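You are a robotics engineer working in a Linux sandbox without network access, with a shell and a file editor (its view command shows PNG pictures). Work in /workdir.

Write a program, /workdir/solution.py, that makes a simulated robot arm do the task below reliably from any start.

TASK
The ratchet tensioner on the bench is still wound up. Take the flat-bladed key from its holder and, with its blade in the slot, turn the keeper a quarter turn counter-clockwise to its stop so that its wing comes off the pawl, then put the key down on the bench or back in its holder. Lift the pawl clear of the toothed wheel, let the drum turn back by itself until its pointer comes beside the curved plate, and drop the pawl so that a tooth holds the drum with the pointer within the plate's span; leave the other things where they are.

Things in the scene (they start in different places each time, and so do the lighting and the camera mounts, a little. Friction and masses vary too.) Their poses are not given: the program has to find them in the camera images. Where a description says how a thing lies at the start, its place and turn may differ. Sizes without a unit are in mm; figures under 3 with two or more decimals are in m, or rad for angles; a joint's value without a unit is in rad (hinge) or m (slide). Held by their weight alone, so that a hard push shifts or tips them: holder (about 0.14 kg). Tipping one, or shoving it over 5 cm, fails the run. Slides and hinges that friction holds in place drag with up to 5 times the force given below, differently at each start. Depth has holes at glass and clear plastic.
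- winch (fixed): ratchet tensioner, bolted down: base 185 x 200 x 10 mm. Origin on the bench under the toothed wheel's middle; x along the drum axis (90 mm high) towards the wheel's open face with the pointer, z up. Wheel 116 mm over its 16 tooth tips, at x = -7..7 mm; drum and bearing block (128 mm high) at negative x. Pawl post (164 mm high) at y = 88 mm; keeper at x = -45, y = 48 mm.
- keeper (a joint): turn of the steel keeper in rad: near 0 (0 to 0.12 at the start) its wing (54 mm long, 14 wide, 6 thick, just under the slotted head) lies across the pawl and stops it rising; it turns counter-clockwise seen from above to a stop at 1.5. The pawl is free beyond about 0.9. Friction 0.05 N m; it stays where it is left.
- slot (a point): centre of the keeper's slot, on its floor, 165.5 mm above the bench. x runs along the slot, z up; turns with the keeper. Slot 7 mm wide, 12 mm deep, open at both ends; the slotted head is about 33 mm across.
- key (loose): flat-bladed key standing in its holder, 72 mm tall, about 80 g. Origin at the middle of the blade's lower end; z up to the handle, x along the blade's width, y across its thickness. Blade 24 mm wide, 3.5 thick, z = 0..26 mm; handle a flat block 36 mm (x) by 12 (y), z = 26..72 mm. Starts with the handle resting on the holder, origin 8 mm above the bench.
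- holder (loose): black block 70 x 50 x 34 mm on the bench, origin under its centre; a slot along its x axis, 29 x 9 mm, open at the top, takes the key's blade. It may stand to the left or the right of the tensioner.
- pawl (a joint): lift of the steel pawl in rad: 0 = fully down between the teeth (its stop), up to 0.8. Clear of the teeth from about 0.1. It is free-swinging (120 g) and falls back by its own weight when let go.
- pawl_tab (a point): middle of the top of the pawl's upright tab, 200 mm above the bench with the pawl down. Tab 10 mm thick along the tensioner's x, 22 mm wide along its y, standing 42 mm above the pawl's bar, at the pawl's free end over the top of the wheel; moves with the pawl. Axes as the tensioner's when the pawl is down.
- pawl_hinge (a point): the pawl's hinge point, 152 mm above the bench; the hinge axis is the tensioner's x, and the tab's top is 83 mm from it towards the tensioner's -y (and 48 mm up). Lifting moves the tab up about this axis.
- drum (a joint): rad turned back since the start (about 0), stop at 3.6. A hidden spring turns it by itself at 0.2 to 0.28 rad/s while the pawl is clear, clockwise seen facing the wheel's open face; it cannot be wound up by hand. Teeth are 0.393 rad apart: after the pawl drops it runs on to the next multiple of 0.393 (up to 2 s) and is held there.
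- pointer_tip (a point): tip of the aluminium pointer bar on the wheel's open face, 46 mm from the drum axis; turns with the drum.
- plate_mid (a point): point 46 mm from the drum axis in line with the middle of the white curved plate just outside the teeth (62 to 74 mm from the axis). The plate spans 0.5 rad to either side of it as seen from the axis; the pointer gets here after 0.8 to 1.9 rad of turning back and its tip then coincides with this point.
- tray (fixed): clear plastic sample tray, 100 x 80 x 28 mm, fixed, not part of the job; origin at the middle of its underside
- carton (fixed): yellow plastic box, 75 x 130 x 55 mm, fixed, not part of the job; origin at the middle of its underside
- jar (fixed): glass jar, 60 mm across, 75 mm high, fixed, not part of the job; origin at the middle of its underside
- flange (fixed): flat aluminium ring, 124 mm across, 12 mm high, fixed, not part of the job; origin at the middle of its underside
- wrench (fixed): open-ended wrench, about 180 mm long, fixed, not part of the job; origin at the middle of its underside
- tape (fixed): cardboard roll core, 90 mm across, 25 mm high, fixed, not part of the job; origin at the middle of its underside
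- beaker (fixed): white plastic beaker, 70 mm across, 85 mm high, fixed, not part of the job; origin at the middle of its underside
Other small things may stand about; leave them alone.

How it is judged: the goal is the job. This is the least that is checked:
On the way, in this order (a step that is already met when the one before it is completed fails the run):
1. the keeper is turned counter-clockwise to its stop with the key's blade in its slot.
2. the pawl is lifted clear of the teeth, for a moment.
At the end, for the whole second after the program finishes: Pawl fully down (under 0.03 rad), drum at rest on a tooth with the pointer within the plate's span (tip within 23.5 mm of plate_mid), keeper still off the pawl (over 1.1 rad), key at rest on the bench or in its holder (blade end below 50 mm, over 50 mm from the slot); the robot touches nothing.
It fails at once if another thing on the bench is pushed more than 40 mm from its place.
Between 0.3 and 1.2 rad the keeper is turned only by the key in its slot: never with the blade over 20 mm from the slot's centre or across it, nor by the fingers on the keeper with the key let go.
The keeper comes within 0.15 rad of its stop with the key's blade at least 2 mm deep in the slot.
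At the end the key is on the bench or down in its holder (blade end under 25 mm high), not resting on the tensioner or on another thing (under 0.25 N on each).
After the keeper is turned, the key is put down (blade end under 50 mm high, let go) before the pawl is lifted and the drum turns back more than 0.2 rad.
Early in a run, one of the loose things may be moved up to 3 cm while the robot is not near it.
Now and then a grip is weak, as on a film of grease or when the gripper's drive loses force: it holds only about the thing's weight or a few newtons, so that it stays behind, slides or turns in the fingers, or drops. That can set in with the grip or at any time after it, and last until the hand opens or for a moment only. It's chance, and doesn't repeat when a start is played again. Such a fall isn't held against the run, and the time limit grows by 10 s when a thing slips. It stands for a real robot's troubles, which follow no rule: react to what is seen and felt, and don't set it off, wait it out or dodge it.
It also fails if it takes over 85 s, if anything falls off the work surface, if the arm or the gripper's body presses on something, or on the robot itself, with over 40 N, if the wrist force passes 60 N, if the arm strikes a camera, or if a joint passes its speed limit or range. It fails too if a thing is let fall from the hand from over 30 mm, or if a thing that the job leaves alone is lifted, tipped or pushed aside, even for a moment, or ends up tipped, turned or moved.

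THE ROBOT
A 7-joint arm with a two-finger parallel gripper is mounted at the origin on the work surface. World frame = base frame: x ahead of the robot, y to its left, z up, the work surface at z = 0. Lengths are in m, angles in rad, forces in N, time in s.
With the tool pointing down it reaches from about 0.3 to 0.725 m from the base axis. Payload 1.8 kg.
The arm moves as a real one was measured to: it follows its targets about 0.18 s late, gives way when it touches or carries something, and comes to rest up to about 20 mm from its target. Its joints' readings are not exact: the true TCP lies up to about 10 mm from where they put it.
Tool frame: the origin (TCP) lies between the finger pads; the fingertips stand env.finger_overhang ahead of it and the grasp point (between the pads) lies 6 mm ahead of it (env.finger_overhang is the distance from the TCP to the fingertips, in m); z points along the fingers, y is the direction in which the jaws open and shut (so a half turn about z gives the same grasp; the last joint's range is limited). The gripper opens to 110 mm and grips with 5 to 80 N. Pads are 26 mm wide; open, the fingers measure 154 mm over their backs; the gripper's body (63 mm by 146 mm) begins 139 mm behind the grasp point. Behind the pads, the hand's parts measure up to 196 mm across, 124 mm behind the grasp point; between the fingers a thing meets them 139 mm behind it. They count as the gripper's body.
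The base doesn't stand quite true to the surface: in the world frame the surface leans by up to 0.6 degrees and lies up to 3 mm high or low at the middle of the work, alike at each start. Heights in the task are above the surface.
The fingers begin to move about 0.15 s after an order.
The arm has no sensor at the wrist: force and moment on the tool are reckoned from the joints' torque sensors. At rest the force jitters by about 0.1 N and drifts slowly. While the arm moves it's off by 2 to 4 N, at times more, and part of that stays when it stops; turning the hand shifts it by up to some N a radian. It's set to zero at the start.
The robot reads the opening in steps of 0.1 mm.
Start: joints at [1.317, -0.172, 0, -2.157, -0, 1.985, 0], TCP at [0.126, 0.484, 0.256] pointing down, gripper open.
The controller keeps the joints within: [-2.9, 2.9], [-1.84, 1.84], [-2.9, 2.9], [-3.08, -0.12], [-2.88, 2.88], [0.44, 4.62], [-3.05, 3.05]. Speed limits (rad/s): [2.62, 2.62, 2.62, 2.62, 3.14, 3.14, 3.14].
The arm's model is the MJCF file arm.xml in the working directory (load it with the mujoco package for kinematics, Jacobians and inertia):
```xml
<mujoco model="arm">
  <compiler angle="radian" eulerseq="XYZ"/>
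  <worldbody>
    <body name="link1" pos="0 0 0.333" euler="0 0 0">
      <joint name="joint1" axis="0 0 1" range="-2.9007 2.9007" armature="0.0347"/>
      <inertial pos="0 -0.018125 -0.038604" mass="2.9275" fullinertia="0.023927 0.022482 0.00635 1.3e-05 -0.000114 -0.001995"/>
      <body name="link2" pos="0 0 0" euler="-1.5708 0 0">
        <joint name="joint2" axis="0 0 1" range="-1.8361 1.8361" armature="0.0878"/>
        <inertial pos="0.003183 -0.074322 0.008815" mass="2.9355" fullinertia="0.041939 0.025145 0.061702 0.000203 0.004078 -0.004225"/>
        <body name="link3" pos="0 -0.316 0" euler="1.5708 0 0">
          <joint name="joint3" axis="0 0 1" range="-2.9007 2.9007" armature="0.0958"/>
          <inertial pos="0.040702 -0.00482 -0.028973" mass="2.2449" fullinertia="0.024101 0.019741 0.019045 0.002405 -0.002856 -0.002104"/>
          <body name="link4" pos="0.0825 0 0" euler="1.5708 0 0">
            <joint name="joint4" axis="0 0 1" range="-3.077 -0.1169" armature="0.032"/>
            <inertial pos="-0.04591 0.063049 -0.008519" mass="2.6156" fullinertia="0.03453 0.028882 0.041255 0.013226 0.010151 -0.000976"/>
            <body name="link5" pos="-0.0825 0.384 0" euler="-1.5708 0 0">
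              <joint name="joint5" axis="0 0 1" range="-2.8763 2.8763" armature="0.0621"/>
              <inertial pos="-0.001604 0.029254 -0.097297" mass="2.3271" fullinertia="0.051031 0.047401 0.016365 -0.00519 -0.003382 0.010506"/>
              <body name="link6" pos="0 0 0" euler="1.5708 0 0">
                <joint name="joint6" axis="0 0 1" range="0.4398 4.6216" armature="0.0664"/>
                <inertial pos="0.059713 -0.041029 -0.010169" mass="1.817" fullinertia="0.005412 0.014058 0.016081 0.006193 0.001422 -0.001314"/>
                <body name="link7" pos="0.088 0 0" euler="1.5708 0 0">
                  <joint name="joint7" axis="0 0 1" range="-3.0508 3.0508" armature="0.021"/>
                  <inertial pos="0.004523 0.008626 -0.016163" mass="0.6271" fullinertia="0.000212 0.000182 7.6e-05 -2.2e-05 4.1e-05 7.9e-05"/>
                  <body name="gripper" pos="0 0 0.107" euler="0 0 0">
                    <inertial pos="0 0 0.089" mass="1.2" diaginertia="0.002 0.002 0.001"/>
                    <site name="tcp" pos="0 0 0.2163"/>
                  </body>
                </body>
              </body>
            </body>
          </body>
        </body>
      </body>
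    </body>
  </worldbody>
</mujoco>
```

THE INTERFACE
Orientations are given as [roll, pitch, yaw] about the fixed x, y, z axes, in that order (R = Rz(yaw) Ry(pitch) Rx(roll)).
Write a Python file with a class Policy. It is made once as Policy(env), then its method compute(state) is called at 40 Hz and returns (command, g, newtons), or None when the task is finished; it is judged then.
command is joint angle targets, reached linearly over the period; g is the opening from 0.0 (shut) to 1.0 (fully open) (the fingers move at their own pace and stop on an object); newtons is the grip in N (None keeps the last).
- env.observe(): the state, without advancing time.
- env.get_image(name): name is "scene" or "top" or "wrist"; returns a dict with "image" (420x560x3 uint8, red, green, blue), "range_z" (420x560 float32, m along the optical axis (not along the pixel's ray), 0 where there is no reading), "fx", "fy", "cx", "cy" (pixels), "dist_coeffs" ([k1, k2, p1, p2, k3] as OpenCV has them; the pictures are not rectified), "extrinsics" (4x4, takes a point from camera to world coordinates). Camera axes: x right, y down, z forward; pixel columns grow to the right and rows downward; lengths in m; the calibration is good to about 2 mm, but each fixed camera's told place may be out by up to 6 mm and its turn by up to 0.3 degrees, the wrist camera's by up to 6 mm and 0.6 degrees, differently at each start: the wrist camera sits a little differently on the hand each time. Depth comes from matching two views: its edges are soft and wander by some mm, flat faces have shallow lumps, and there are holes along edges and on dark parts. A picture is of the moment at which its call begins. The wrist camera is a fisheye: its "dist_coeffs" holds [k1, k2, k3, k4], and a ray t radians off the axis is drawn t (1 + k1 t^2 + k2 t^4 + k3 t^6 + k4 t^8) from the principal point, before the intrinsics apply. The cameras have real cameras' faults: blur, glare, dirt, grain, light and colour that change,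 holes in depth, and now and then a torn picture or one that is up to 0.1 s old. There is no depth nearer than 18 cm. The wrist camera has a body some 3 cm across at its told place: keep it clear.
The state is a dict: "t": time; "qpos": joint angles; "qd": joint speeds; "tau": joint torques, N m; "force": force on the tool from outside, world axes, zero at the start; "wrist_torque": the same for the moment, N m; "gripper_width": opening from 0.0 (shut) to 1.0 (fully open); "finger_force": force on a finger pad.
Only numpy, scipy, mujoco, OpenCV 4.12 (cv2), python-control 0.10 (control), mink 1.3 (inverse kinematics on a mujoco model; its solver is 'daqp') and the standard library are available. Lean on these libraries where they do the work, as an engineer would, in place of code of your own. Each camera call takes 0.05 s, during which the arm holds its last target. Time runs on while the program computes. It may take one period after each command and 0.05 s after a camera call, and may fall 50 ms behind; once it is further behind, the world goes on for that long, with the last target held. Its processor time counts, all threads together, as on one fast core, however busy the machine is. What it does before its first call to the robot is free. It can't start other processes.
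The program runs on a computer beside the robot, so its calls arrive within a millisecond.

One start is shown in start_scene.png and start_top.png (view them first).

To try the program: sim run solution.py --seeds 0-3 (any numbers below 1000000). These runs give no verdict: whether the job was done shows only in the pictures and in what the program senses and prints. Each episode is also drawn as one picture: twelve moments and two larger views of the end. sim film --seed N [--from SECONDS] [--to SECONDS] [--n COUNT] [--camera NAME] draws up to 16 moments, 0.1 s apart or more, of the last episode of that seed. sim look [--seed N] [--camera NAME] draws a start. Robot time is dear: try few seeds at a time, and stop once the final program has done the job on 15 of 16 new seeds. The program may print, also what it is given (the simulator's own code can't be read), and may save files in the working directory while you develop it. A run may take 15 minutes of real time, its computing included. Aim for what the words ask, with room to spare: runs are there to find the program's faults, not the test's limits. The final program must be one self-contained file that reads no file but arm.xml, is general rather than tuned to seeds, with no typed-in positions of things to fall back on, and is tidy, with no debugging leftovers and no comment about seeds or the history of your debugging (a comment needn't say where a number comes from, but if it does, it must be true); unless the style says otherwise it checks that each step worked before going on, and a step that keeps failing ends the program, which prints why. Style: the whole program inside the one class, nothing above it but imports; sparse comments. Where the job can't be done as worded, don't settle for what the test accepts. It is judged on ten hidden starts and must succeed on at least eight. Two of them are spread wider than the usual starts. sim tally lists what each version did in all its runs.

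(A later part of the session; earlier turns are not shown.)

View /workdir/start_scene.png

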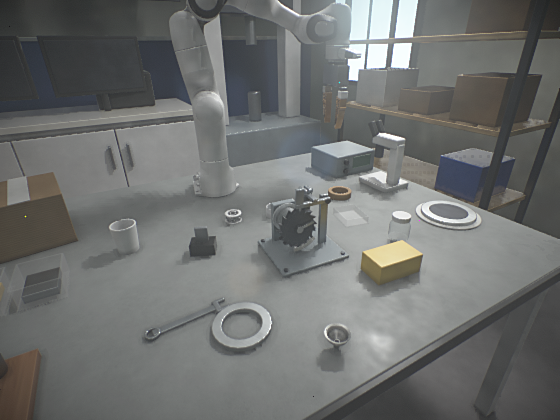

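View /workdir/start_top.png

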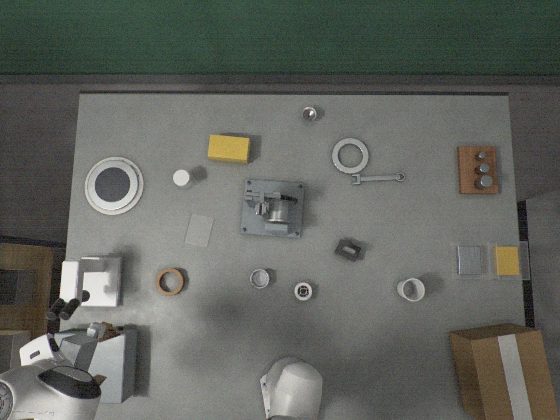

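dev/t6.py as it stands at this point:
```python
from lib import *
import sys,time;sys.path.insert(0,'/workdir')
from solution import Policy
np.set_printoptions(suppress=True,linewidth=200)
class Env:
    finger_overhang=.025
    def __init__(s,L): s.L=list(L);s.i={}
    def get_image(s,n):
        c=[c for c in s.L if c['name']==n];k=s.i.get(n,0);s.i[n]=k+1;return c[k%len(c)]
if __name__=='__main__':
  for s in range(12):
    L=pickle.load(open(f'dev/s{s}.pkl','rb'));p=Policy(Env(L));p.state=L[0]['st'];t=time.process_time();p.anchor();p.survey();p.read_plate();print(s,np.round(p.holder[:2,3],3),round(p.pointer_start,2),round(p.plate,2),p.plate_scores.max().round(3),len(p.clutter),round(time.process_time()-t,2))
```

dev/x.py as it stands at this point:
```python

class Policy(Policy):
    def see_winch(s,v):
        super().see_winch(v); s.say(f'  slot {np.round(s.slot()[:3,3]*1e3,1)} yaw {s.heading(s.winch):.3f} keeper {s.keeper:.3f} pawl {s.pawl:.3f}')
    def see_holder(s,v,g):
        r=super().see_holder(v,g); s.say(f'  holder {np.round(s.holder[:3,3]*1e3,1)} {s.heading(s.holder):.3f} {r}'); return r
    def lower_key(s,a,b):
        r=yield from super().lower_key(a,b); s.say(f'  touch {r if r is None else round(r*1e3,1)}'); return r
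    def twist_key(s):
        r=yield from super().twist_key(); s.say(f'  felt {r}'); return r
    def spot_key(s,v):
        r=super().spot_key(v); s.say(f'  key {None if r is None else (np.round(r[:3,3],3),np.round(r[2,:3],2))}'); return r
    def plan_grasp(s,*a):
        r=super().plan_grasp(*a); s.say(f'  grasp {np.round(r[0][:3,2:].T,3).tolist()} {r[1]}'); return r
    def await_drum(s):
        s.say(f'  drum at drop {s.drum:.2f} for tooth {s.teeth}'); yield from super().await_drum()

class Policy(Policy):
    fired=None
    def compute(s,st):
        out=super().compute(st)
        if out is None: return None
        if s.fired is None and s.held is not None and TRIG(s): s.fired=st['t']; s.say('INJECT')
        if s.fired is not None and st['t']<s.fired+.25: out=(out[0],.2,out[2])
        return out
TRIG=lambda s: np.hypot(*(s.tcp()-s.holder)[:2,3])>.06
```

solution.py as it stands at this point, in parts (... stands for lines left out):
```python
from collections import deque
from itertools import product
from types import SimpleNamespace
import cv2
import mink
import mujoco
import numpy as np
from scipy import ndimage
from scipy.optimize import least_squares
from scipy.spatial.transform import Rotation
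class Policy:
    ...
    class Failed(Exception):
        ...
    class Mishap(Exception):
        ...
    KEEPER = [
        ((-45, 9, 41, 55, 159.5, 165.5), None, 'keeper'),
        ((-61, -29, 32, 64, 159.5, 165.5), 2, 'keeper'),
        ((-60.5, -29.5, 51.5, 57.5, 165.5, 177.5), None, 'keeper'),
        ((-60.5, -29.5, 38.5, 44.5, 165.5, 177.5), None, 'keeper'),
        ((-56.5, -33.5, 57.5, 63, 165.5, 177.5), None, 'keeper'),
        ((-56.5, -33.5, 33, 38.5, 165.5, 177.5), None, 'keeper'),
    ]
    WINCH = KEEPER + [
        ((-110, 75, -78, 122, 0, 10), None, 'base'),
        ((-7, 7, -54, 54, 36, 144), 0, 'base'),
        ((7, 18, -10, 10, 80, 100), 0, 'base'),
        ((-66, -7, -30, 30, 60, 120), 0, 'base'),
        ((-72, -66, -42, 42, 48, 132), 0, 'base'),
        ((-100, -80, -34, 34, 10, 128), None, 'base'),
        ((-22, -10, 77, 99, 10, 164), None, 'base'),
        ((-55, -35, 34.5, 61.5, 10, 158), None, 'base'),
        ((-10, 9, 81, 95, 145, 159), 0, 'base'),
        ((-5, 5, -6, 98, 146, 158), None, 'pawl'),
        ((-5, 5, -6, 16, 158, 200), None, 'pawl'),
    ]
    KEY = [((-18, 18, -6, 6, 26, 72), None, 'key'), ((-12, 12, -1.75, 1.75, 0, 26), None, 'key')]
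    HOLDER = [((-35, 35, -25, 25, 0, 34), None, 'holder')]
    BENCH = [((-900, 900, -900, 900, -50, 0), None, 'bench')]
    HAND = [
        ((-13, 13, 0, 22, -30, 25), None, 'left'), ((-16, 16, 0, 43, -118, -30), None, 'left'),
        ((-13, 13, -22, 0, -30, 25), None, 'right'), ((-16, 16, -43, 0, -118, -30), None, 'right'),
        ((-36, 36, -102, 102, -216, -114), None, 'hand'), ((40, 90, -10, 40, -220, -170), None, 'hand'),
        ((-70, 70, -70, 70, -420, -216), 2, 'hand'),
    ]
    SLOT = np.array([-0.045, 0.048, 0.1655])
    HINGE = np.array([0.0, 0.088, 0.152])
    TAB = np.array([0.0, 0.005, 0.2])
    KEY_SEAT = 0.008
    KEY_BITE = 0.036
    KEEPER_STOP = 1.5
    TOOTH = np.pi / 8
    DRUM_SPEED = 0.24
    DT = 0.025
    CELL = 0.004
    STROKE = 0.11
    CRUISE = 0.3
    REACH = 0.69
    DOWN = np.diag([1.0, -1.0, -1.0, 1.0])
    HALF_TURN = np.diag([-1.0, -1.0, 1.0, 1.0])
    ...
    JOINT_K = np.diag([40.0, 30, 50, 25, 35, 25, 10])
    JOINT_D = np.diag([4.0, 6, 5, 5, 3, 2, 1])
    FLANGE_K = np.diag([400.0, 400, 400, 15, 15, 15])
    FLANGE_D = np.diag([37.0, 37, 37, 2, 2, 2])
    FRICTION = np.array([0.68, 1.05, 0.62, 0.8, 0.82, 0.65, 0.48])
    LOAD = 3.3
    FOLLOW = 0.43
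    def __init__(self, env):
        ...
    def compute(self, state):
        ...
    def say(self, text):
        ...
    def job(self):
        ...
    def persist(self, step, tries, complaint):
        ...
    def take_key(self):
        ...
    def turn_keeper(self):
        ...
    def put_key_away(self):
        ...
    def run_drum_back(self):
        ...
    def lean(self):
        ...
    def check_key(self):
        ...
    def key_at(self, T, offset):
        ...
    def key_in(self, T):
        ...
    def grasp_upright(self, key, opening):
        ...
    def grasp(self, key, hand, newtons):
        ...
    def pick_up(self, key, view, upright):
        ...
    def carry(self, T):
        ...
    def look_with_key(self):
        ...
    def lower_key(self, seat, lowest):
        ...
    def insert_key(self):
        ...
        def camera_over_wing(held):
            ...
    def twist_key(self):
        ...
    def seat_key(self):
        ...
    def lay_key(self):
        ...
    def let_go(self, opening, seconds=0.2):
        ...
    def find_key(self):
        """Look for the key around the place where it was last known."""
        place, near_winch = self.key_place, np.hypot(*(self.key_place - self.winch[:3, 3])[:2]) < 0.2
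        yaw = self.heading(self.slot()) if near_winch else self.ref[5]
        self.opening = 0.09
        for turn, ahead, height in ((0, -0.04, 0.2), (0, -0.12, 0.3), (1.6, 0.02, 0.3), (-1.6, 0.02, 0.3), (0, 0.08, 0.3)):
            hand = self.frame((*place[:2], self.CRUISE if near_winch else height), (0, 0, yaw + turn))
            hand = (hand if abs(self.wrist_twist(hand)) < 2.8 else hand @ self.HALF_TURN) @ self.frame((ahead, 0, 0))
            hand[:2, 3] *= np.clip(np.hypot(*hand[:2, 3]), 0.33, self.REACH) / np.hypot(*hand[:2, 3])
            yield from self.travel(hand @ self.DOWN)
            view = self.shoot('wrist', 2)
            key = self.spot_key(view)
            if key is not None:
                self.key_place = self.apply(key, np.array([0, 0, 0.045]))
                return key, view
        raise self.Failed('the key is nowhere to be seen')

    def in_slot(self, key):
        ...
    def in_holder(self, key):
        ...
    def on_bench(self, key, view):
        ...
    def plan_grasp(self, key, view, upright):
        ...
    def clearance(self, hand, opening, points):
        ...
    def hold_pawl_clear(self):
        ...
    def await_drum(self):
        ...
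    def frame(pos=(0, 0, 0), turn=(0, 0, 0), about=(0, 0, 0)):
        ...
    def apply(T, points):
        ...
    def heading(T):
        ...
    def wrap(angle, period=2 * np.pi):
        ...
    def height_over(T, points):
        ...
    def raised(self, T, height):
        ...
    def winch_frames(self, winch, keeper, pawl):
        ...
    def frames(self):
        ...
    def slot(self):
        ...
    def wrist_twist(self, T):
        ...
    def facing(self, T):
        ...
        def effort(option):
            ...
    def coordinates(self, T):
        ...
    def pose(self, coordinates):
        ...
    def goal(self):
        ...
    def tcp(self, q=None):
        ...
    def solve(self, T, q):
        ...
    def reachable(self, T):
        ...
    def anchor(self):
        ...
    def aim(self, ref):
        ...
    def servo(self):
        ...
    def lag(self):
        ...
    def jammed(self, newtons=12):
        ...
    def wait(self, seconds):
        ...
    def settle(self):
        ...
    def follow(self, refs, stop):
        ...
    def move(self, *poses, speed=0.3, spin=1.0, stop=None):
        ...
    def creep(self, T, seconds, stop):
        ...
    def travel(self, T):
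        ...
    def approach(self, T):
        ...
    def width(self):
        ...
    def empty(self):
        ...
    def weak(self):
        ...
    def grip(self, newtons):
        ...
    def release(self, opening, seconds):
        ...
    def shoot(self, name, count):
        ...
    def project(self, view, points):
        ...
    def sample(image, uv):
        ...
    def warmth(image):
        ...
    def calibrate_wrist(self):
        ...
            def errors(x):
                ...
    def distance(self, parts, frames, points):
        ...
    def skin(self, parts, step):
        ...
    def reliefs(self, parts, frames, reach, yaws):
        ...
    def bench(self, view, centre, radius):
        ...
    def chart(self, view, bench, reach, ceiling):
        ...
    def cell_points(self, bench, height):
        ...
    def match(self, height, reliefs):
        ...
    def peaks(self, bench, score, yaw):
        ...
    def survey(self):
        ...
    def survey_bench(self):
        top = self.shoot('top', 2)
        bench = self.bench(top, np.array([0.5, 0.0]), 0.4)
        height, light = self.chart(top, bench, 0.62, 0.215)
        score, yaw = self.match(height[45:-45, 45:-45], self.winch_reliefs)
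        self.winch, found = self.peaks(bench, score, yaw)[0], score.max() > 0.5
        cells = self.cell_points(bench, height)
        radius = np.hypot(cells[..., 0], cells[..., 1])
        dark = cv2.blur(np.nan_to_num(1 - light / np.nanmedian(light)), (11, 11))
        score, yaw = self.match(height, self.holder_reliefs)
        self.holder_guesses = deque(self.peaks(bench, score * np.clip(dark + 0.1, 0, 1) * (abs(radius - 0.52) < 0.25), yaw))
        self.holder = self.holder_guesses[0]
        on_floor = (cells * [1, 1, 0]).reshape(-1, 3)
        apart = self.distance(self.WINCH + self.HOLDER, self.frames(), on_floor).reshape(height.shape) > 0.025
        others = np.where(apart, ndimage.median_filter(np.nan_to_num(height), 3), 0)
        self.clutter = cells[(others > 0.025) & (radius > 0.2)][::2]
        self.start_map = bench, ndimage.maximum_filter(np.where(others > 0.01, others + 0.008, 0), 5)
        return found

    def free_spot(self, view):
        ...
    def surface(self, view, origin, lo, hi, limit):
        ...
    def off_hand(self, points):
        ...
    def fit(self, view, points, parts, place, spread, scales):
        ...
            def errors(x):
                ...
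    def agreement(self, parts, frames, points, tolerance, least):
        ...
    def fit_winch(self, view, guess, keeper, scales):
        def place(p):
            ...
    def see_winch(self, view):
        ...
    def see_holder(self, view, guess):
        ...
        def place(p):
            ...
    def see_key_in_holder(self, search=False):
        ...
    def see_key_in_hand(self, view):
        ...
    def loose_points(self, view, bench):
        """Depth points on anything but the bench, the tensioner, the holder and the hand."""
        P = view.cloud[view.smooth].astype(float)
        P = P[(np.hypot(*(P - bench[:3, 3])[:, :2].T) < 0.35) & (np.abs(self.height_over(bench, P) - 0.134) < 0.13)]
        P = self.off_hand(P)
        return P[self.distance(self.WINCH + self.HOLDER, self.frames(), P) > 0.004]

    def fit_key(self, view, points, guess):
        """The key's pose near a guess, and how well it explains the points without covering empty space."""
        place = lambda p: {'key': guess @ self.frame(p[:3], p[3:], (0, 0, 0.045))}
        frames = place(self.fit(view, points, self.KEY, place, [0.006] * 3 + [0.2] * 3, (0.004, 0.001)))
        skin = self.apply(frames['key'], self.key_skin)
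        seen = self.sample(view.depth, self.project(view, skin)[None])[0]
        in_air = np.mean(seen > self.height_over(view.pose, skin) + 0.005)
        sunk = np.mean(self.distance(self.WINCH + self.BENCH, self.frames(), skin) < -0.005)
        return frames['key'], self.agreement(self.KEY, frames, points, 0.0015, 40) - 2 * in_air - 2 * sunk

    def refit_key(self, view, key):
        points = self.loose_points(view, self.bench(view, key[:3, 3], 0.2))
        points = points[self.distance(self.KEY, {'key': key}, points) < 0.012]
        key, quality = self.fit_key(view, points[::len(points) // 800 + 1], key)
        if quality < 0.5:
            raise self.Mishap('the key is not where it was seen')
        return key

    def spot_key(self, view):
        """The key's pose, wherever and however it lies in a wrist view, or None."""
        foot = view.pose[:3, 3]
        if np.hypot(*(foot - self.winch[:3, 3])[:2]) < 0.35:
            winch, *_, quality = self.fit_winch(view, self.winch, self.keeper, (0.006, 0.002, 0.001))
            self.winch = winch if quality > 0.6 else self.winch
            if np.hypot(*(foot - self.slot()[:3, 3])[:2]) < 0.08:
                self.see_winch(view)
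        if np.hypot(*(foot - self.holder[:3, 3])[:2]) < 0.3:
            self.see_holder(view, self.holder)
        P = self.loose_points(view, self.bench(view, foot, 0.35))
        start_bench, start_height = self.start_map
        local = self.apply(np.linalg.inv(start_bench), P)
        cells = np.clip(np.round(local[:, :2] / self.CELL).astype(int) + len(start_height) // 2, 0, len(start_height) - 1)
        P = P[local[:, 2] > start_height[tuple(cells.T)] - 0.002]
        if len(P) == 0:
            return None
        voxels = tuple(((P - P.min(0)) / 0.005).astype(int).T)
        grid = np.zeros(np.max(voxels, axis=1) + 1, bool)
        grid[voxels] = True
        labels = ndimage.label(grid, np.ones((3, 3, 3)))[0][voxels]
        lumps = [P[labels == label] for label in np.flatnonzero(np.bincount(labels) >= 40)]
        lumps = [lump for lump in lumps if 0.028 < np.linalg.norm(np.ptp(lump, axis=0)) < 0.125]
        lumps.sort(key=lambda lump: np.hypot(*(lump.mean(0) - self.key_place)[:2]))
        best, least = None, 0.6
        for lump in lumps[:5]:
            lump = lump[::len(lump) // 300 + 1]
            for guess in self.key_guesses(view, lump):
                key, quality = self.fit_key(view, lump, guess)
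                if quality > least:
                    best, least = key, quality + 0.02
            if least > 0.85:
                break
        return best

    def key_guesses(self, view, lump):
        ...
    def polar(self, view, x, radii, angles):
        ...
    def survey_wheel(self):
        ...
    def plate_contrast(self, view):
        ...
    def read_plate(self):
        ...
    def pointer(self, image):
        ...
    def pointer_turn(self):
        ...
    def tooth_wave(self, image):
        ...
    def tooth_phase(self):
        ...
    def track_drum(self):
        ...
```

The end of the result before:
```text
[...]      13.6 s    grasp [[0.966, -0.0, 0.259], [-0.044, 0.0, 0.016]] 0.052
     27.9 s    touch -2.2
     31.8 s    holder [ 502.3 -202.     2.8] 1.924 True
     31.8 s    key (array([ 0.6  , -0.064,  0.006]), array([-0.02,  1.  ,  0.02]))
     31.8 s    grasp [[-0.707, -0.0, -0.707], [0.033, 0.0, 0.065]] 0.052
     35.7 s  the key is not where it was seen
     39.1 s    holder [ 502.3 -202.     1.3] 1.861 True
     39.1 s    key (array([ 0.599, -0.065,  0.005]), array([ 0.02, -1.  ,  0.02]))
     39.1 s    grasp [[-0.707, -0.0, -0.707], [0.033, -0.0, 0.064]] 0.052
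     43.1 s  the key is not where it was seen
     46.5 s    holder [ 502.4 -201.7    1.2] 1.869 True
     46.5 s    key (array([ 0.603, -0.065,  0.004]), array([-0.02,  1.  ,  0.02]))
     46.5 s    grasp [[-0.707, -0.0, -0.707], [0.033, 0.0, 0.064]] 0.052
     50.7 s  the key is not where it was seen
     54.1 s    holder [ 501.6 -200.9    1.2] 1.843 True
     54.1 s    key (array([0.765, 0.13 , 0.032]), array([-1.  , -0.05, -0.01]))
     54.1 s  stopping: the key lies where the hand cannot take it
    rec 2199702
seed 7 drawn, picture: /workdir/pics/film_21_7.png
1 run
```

```bash
cd /workdir; sim film --seed 7 --from 9.5 --to 37 --n 16 --camera scene; cat > dev/t13.py <<'E'
from t6 import *
log,P=load(sys.argv[1]);W=[c for c in P if c['name']=='wrist'][3:][1::2]
ims=[cv2.putText(c['image'][:330,:,::-1].copy(),'%.1f'%c['st']['t'],(10,30),0,1,(0,0,255),2) for c in W][:12];ims+=[ims[0]*0]*(-len(ims)%3)
cv2.imwrite('dev/o.png',np.vstack([np.hstack(ims[i:i+3]) for i in range(0,len(ims),3)]))
E
python dev/t13.py 2199702; ls -t pics | head -1
```

View /workdir/dev/o.png

```text
picture: /workdir/pics/part_0_7.png
part_0_7.png
```

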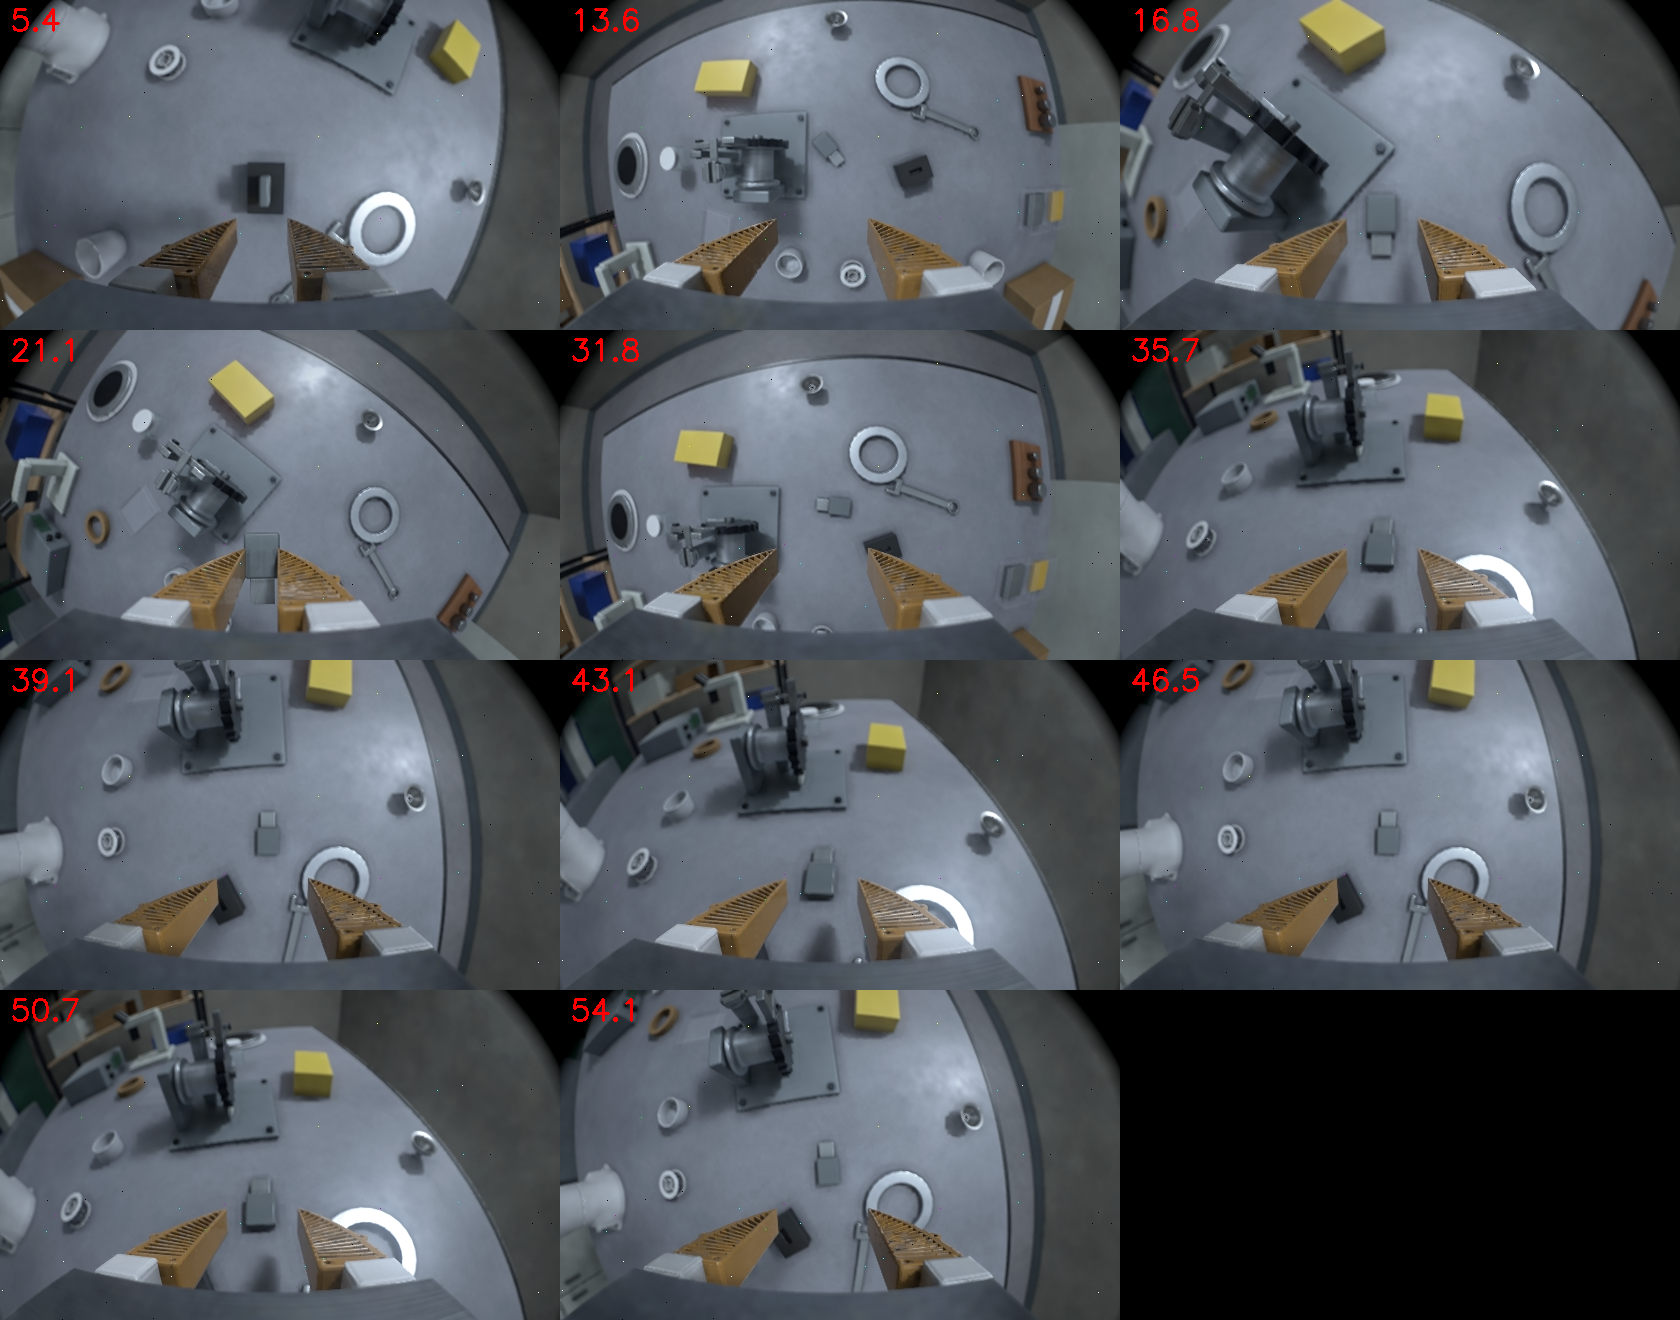

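```bash
cd /workdir; cat > dev/t14.py <<'E'
from t6 import *
class Q(Policy):
    def fit_key(s,view,points,guess):
        k,q=super().fit_key(view,points,guess);skin=s.apply(k,s.key_skin)
        seen=s.sample(view.depth,s.project(view,skin)[None])[0]
        if q>s.show: print('   ',len(points),np.round(k[:3,3],3),np.round(k[2,:3],2),'q %.2f agree %.2f air %.2f sunk %.2f'%(q,s.agreement(s.KEY,{'key':k},points,.0015,40),np.mean(seen>s.height_over(view.pose,skin)+.005),np.mean(s.distance(s.WINCH+s.BENCH,s.frames(),skin)<-.005)))
        return k,q
log,P=load(sys.argv[1]);p=Q(Env(P));p.state=log[0];p.anchor();p.survey();W=[c for c in P if c['name']=='wrist'][3:];key=None
for c in list(zip(W[::2],W[1::2]))[1:]:
    p.env=Env(c);p.state=c[0]['st'];p.held=c[0]['held'];p.winch=c[0]['winch'];p.holder=c[0]['holder'];p.keeper=c[0]['keeper'];p.anchor();v=p.shoot('wrist',2);T=p.tcp()
    if p.held is not None: continue
    b=p.bench(v,T[:3,3],.2);print(round(p.state['t'],1),np.round(T[:3,3],3),'bench',np.round(b[:3,2:].T,3).tolist(),'winch',np.round(p.winch[:3,2:].T,3).tolist())
    if T[2,3]>.15: p.show=.5;p.key_place=T[:3,3];key=p.spot_key(v)
    else:
        p.show=-9
        try: p.refit_key(v,key)
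        except Exception as e: print(e)
E
python dev/t14.py 2199702
```

```text
13.6 [ 0.465 -0.018  0.3  ] bench [[0.002, 0.014, 1.0], [0.465, -0.018, 0.002]] winch [[0.005, -0.003, 1.0], [0.576, 0.112, -0.002]]
    261 [ 0.528 -0.046  0.008] [-0.    1.   -0.01] q 0.71 agree 0.88 air 0.09 sunk 0.00
    261 [ 0.528 -0.046  0.008] [-0.    1.   -0.01] q 0.71 agree 0.89 air 0.09 sunk 0.00
16.8 [ 0.55  -0.029  0.078] bench [[-0.002, 0.018, 1.0], [0.55, -0.029, 0.0]] winch [[-0.0, 0.014, 1.0], [0.577, 0.101, -0.001]]
    796 [ 0.528 -0.041  0.007] [-0.01  1.   -0.01] q 0.80 agree 0.97 air 0.09 sunk 0.00
31.8 [ 0.557 -0.092  0.3  ] bench [[0.004, 0.018, 1.0], [0.557, -0.092, 0.001]] winch [[-0.0, 0.014, 1.0], [0.577, 0.101, -0.001]]
    276 [ 0.6   -0.064  0.006] [-0.02  1.    0.02] q 0.77 agree 0.88 air 0.05 sunk 0.00
    276 [ 0.602 -0.064  0.006] [-0.02  1.    0.02] q 0.71 agree 0.85 air 0.07 sunk 0.00
    276 [ 0.602 -0.066  0.006] [-0.03 -1.    0.01] q 0.57 agree 0.78 air 0.10 sunk 0.00
    60 [0.72  0.144 0.077] [ 0.    0.05 -1.  ] q 0.60 agree 0.98 air 0.19 sunk 0.00
35.7 [ 0.589 -0.163  0.062] bench [[-0.003, 0.022, 1.0], [0.589, -0.163, -0.005]] winch [[-0.003, 0.017, 1.0], [0.575, 0.097, -0.003]]
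    624 [ 0.596 -0.06  -0.001] [-0.    1.    0.03] q 0.31 agree 0.97 air 0.07 sunk 0.26
the key is not where it was seen
39.1 [ 0.589 -0.149  0.2  ] bench [[-0.001, 0.02, 1.0], [0.589, -0.149, 0.001]] winch [[-0.003, 0.017, 1.0], [0.575, 0.097, -0.003]]
    276 [ 0.599 -0.065  0.005] [-0.02  1.    0.02] q 0.72 agree 0.92 air 0.10 sunk 0.00
    276 [ 0.599 -0.065  0.005] [ 0.02 -1.    0.02] q 0.74 agree 0.92 air 0.09 sunk 0.00
    146 [ 0.738 -0.258  0.008] [0.07 1.   0.  ] q 0.54 agree 0.88 air 0.17 sunk 0.00
    93 [0.674 0.153 0.033] [ 1.   -0.04 -0.04] q 0.65 agree 0.96 air 0.16 sunk 0.00
    93 [0.754 0.128 0.04 ] [-0.98 -0.04 -0.17] q 0.58 agree 0.91 air 0.17 sunk 0.00
    93 [0.713 0.143 0.077] [ 0.11 -0.02 -0.99] q 0.56 agree 0.92 air 0.18 sunk 0.00
    93 [0.759 0.131 0.03 ] [-1.   -0.04  0.02] q 0.73 agree 0.96 air 0.11 sunk 0.00
43.1 [ 0.589 -0.163  0.06 ] bench [[-0.003, 0.022, 1.0], [0.589, -0.163, -0.005]] winch [[-0.005, 0.021, 1.0], [0.574, 0.097, -0.005]]
    628 [ 0.594 -0.06  -0.001] [ 0.   -1.    0.03] q 0.34 agree 0.97 air 0.05 sunk 0.26
the key is not where it was seen
46.5 [ 0.589 -0.15   0.2  ] bench [[-0.001, 0.02, 1.0], [0.589, -0.15, 0.001]] winch [[-0.005, 0.021, 1.0], [0.574, 0.097, -0.005]]
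    280 [ 0.603 -0.065  0.004] [-0.02  1.    0.02] q 0.72 agree 0.89 air 0.08 sunk 0.00
    280 [ 0.598 -0.065  0.005] [-0.02  1.    0.02] q 0.74 agree 0.90 air 0.08 sunk 0.00
    138 [ 0.733 -0.256  0.008] [0.06 1.   0.  ] q 0.57 agree 0.91 air 0.17 sunk 0.00
    138 [ 0.753 -0.174  0.008] [-0.07  1.   -0.01] q 0.57 agree 0.88 air 0.15 sunk 0.00
    113 [ 0.714  0.141 -0.014] [0.06 0.04 1.  ] q 0.50 agree 0.82 air 0.12 sunk 0.04
    113 [0.754 0.128 0.043] [-0.97 -0.   -0.23] q 0.58 agree 0.89 air 0.16 sunk 0.00
    113 [0.719 0.142 0.076] [-0.03  0.01 -1.  ] q 0.57 agree 0.92 air 0.18 sunk 0.00
    113 [0.759 0.129 0.031] [-1.    0.01  0.01] q 0.71 agree 0.92 air 0.11 sunk 0.00
50.7 [ 0.584 -0.161  0.061] bench [[-0.002, 0.023, 1.0], [0.584, -0.161, -0.004]] winch [[-0.004, 0.021, 1.0], [0.574, 0.097, -0.005]]
    650 [ 0.595 -0.06  -0.001] [0.   1.   0.03] q 0.32 agree 0.97 air 0.06 sunk 0.26
the key is not where it was seen
54.1 [ 0.585 -0.148  0.201] bench [[-0.0, 0.02, 1.0], [0.585, -0.148, 0.001]] winch [[-0.004, 0.021, 1.0], [0.574, 0.097, -0.005]]
    276 [ 0.598 -0.064  0.005] [-0.    1.    0.02] q 0.77 agree 0.95 air 0.09 sunk 0.00
    276 [ 0.597 -0.064  0.005] [-0.01  1.    0.02] q 0.76 agree 0.95 air 0.09 sunk 0.00
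    276 [ 0.601 -0.065  0.005] [-0.02  1.    0.02] q 0.77 agree 0.93 air 0.08 sunk 0.00
    239 [ 0.771 -0.183  0.007] [-0.05  1.    0.02] q 0.50 agree 0.90 air 0.20 sunk 0.00
    239 [ 0.72  -0.263  0.009] [ 0.07  1.   -0.02] q 0.54 agree 0.89 air 0.18 sunk 0.00
    77 [0.674 0.156 0.032] [ 1.   -0.05  0.01] q 0.61 agree 0.95 air 0.17 sunk 0.00
    77 [0.718 0.143 0.076] [-0.01  0.   -1.  ] q 0.55 agree 0.91 air 0.18 sunk 0.00
    77 [0.67  0.157 0.032] [-1.    0.05  0.01] q 0.55 agree 0.95 air 0.20 sunk 0.00
    77 [0.765 0.13  0.032] [-1.   -0.05 -0.01] q 0.94 agree 0.95 air 0.01 sunk 0.00
```

```bash
cd /workdir; python - <<'E'
s=open('solution.py').read()
a=s.index("    def fit_key(self");b=s.index("    def spot_key")
s=s[:a]+'''    def fit_key(self, view, points, guess):
        place = lambda p: {'key': guess @ self.frame(p[:3], p[3:], (0, 0, 0.045))}
        return place(self.fit(view, points, self.KEY, place, [0.006] * 3 + [0.2] * 3, (0.004, 0.001)))['key']

    def judge_key(self, view, bench, points, key):
        """How well a key pose explains the points around it without filling space that is empty or taken."""
        points = points[np.linalg.norm(points - key[:3, 3], axis=1) < 0.09]
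        points = points[self.distance(self.KEY, {'key': key}, points) < 0.012]
        skin = self.apply(key, self.key_skin)
        nearest = cv2.erode(np.nan_to_num(view.depth), np.ones((3, 3), np.uint8))
        seen = self.sample(nearest, self.project(view, skin)[None])[0]
        in_air = np.mean(seen > self.height_over(view.pose, skin) + 0.005)
        support = self.distance(self.WINCH + self.BENCH, self.frames() | {'bench': bench}, skin)
        afloat = np.minimum(support, self.distance(self.HOLDER, self.frames(), skin)).min() > 0.006
        return (self.agreement(self.KEY, {'key': key}, points, 0.002, 40)
                - 3 * in_air - 2 * np.mean(support < -0.005) - 0.25 * afloat)

    def refit_key(self, view, key):
        bench = self.bench(view, key[:3, 3], 0.2)
        loose = self.loose_points(view, bench)
        points = loose[self.distance(self.KEY, {'key': key}, loose) < 0.012]
        key = self.fit_key(view, points[::len(points) // 800 + 1], key)
        if self.judge_key(view, bench, loose, key) < 0.5:
            raise self.Mishap('the key is not where it was seen')
        return key

'''+s[b:]
s=s.replace('''        P = self.loose_points(view, self.bench(view, foot, 0.35))
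''','''        bench = self.bench(view, foot, 0.35)
        loose = self.loose_points(view, bench)
''').replace("local = self.apply(np.linalg.inv(start_bench), P)","local = self.apply(np.linalg.inv(start_bench), loose)").replace("P = P[local[:, 2] > start_height[tuple(cells.T)] - 0.002]","P = loose[self.height_over(bench, loose) > start_height[tuple(cells.T)]]")
s=s.replace('''                key, quality = self.fit_key(view, lump, guess)
''','''                key = self.fit_key(view, lump, guess)
                quality = self.judge_key(view, bench, loose, key)
''').replace("best, least = None, 0.6\n","best, least = None, 0.65\n").replace("others + 0.008, 0), 5)","others + 0.007, 0), 7)")
s=s.replace('''        yaw = self.heading(self.slot()) if near_winch else self.ref[5]''','''        yaw = self.heading(self.slot()) if np.linalg.norm(place - self.slot()[:3, 3]) < 0.1 else self.ref[5]''')
open('solution.py','w').write(s)
s=open('dev/t14.py').read()
a=s.index("    def fit_key");b=s.index("log,P=")
s=s[:a]+'''    def judge_key(s,v,b,P,k):
        q=super().judge_key(v,b,P,k)
        if q>s.show: print('   ',np.round(k[:3,3],3),np.round(k[2,:3],2),'q %.2f'%q)
        return q
'''+s[b:]
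open('dev/t14.py','w').write(s.replace('p.show=.5','p.show=.4'))
E
python dev/t14.py 2199702;python dev/t14.py 2198612 2>&1 | head -8
cat > dev/t15.py <<'E'
from t6 import *
# false positives: hide the real key from the search
class Q(Policy):
    def loose_points(s,v,b):
        P=super().loose_points(v,b);return P[np.linalg.norm(P-s.hide,axis=1)>.09]
    def judge_key(s,v,b,P,k):
        q=super().judge_key(v,b,P,k);s.top=max(s.top,q);return q
for n in (2199702,2198612,2198513,2198446,2187131,2187167):
  log,P=load(n);p=Q(Env(P));p.state=log[0];p.anchor();p.survey();W=[c for c in P if c['name']=='wrist'][3:];o=[]
  for c in list(zip(W[::2],W[1::2]))[1:]:
    p.env=Env(c);p.state=c[0]['st'];p.held=c[0]['held'];p.winch=c[0]['winch'];p.holder=c[0]['holder'];p.keeper=c[0]['keeper'];p.anchor();v=p.shoot('wrist',2);T=p.tcp()
    p.hide=(np.array([.57,-.07,0]) if n==2199702 else p.holder[:3,3]+[0,0,.03]) if not(n==2198612 and 18<p.state['t']<20) else p.slot()[:3,3];p.key_place=T[:3,3];p.top=-9
    if T[2,3]>.12: p.spot_key(v);o.append(round(float(p.top),2))
  print(n,o)
E
python dev/t15.py
```

```text
13.6 [ 0.465 -0.018  0.3  ] bench [[0.002, 0.014, 1.0], [0.465, -0.018, 0.002]] winch [[0.005, -0.003, 1.0], [0.576, 0.112, -0.002]]
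    [ 0.599 -0.008  0.012] [-0.02  0.99 -0.12] q 0.44
    [ 0.528 -0.046  0.008] [-0.    1.   -0.01] q 0.93
    [ 0.528 -0.046  0.008] [-0.    1.   -0.01] q 0.93
    [0.588 0.002 0.014] [-0.05  0.98 -0.18] q 0.43
    [ 0.533 -0.052  0.008] [-0.06 -1.   -0.  ] q 0.56
16.8 [ 0.55  -0.029  0.078] bench [[-0.002, 0.018, 1.0], [0.55, -0.029, 0.0]] winch [[-0.0, 0.014, 1.0], [0.577, 0.101, -0.001]]
    [ 0.528 -0.041  0.007] [-0.01  1.   -0.01] q 0.94
31.8 [ 0.557 -0.092  0.3  ] bench [[0.004, 0.018, 1.0], [0.557, -0.092, 0.001]] winch [[-0.0, 0.014, 1.0], [0.577, 0.101, -0.001]]
    [ 0.6   -0.064  0.006] [-0.02  1.    0.02] q 0.95
    [ 0.602 -0.064  0.006] [-0.02  1.    0.02] q 0.90
    [ 0.588 -0.143  0.013] [ 0.02  0.99 -0.17] q 0.52
    [ 0.602 -0.066  0.006] [-0.03 -1.    0.01] q 0.68
    [ 0.588 -0.141  0.014] [-0.09 -0.98 -0.19] q 0.46
35.7 [ 0.589 -0.163  0.062] bench [[-0.003, 0.022, 1.0], [0.589, -0.163, -0.005]] winch [[-0.003, 0.017, 1.0], [0.575, 0.097, -0.003]]
    [ 0.596 -0.06  -0.001] [-0.    1.    0.03] q 0.97
39.1 [ 0.589 -0.149  0.2  ] bench [[-0.001, 0.02, 1.0], [0.589, -0.149, 0.001]] winch [[-0.003, 0.017, 1.0], [0.575, 0.097, -0.003]]
    [ 0.586 -0.14   0.012] [ 0.01  0.98 -0.18] q 0.52
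    [ 0.599 -0.065  0.005] [-0.02  1.    0.02] q 0.94
    [ 0.599 -0.065  0.005] [ 0.02 -1.    0.02] q 0.93
43.1 [ 0.589 -0.163  0.06 ] bench [[-0.003, 0.022, 1.0], [0.589, -0.163, -0.005]] winch [[-0.005, 0.021, 1.0], [0.574, 0.097, -0.005]]
    [ 0.595 -0.06  -0.001] [-0.    1.    0.03] q 0.96
46.5 [ 0.589 -0.15   0.2  ] bench [[-0.001, 0.02, 1.0], [0.589, -0.15, 0.001]] winch [[-0.005, 0.021, 1.0], [0.574, 0.097, -0.005]]
    [ 0.587 -0.138  0.013] [ 0.01  0.98 -0.19] q 0.54
    [ 0.603 -0.065  0.004] [-0.02  1.    0.02] q 0.92
    [ 0.598 -0.065  0.005] [-0.02  1.    0.02] q 0.95
50.7 [ 0.584 -0.161  0.061] bench [[-0.002, 0.023, 1.0], [0.584, -0.161, -0.004]] winch [[-0.004, 0.021, 1.0], [0.574, 0.097, -0.005]]
    [ 0.595 -0.06  -0.001] [-0.    1.    0.03] q 0.97
54.1 [ 0.585 -0.148  0.201] bench [[-0.0, 0.02, 1.0], [0.585, -0.148, 0.001]] winch [[-0.004, 0.021, 1.0], [0.574, 0.097, -0.005]]
    [ 0.592 -0.14   0.012] [-0.    0.98 -0.18] q 0.53
    [ 0.616 -0.068  0.004] [0.02 1.   0.03] q 0.56
    [ 0.598 -0.064  0.005] [-0.    1.    0.02] q 0.95
    [ 0.597 -0.064  0.005] [-0.01  1.    0.02] q 0.92
    [ 0.59  -0.141  0.013] [-0.05 -0.98 -0.19] q 0.42
    [ 0.601 -0.065  0.005] [-0.02  1.    0.02] q 0.94
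19.0 [0.48  0.012 0.3  ] bench [[-0.006, 0.009, 1.0], [0.48, 0.012, 0.001]] winch [[-0.01, 0.011, 1.0], [0.554, -0.054, 0.002]]
    [0.521 0.004 0.166] [ 0.01 -0.04  1.  ] q 0.97
35.1 [ 0.388 -0.317  0.15 ] bench [[0.01, 0.01, 1.0], [0.388, -0.317, 0.001]] winch [[-0.004, 0.008, 1.0], [0.551, -0.056, 0.001]]
    [ 0.402 -0.283  0.008] [-0.02  0.02  1.  ] q 0.91
39.2 [ 0.551 -0.049  0.245] bench [[0.001, 0.01, 1.0], [0.551, -0.049, 0.001]] winch [[-0.004, 0.008, 1.0], [0.551, -0.056, 0.001]]
49.3 [ 0.552 -0.05   0.256] bench [[0.002, 0.01, 1.0], [0.552, -0.05, 0.001]] winch [[-0.002, 0.009, 1.0], [0.55, -0.057, 0.001]]
2199702 [0.28, 0.17, 0.2, 0.25, 0.02, 0.12]
2198612 [0.38, 0.32, 0.65, -1.14, 0.14, 0.64, 0.29, 0.31]
2198513 [0.38, 0.65, 0.05, 0.27, 0.27, 0.45, 0.5]
2198446 [-0.32, -0.39, 0.38, -9.0, -9.0, -0.07, -0.1]
2187131 [0.24, 0.27, 0.42, 0.25, -0.09, 0.67, 0.46, 0.36]
2187167 [-0.25, 0.03, 0.39, 0.52, 0.26, 0.44, 0.12, 0.25]
```

```bash
cd /workdir; sed -i 's/best, least = None, 0.65$/best, least = None, 0.72/' solution.py; . dev/inj.sh; inj "np.hypot(*(s.tcp()-s.holder)[:2,3])>.06"; sim run dev/run.py --seeds 7
```

```text
seed 7: ran (83.84 s, 1.82 s of it while the program computed)
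  peaks (forces smoothed over 0.04 s; joint_speed as a share of its limit): {'wrist_N': 7.32, 'joint_speed': 0.7}
  printed:
      5.3 s    holder [ 5.016e+02 -1.950e+02 -2.000e-01] 1.908 True
      9.8 s  INJECT
     12.0 s  the key slipped from the fingers
     13.6 s    holder [ 505.3 -197.3    4.1] 1.936 True
     13.6 s    key (array([ 0.526, -0.049,  0.009]), array([-0.07,  1.  , -0.03]))
     13.6 s    grasp [[1.0, 0.0, -0.0], [-0.046, 0.0, 0.024]] 0.052
     26.4 s    touch -2.8
     29.1 s    holder [ 505.1 -197.5    1.9] 1.911 True
     29.1 s    key (array([ 0.611, -0.06 ,  0.007]), array([0.01, 1.  , 0.01]))
     29.1 s    grasp [[-0.707, 0.0, -0.707], [0.033, 0.0, 0.066]] 0.052
     42.2 s    slot [546.3 158.3 171. ] yaw -0.112 keeper 0.047 pawl -0.002
     43.7 s    slot [546.1 158.4 170.7] yaw -0.108 keeper 0.046 pawl -0.006
     46.2 s    touch -1.3
     47.7 s  leaving the key in the slot to take it anew
     50.4 s    slot [544.4 156.9 168. ] yaw -0.099 keeper 0.077 pawl -0.006
     50.4 s    key (array([0.544, 0.154, 0.168]), array([ 0.01, -0.1 ,  0.99]))
     56.3 s    felt True
     58.0 s    slot [544.  154.3 167. ] yaw -0.099 keeper 1.551 pawl -0.008
     58.0 s  keeper at 1.55 rad
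     61.0 s    holder [ 4.980e+02 -1.985e+02 -3.000e-01] 1.938 True
     63.9 s    touch 9.8
     65.8 s    holder [ 4.989e+02 -1.990e+02 -2.000e-01] 1.990 True
     65.8 s  key back in its holder
     70.0 s    slot [543.2 153.9 165.8] yaw -0.100 keeper 1.524 pawl -0.003
     81.5 s    drum at drop 1.64 for tooth 5
     82.0 s    slot [542.9 153.5 165.5] yaw -0.096 keeper 1.473 pawl -0.004
     82.0 s  pawl down, drum at 1.96 rad (pointer 2.01), plate at 1.84
     82.0 s  done
    rec 2202561
seed 7 drawn, picture: /workdir/pics/film_22_7.png
1 run
```

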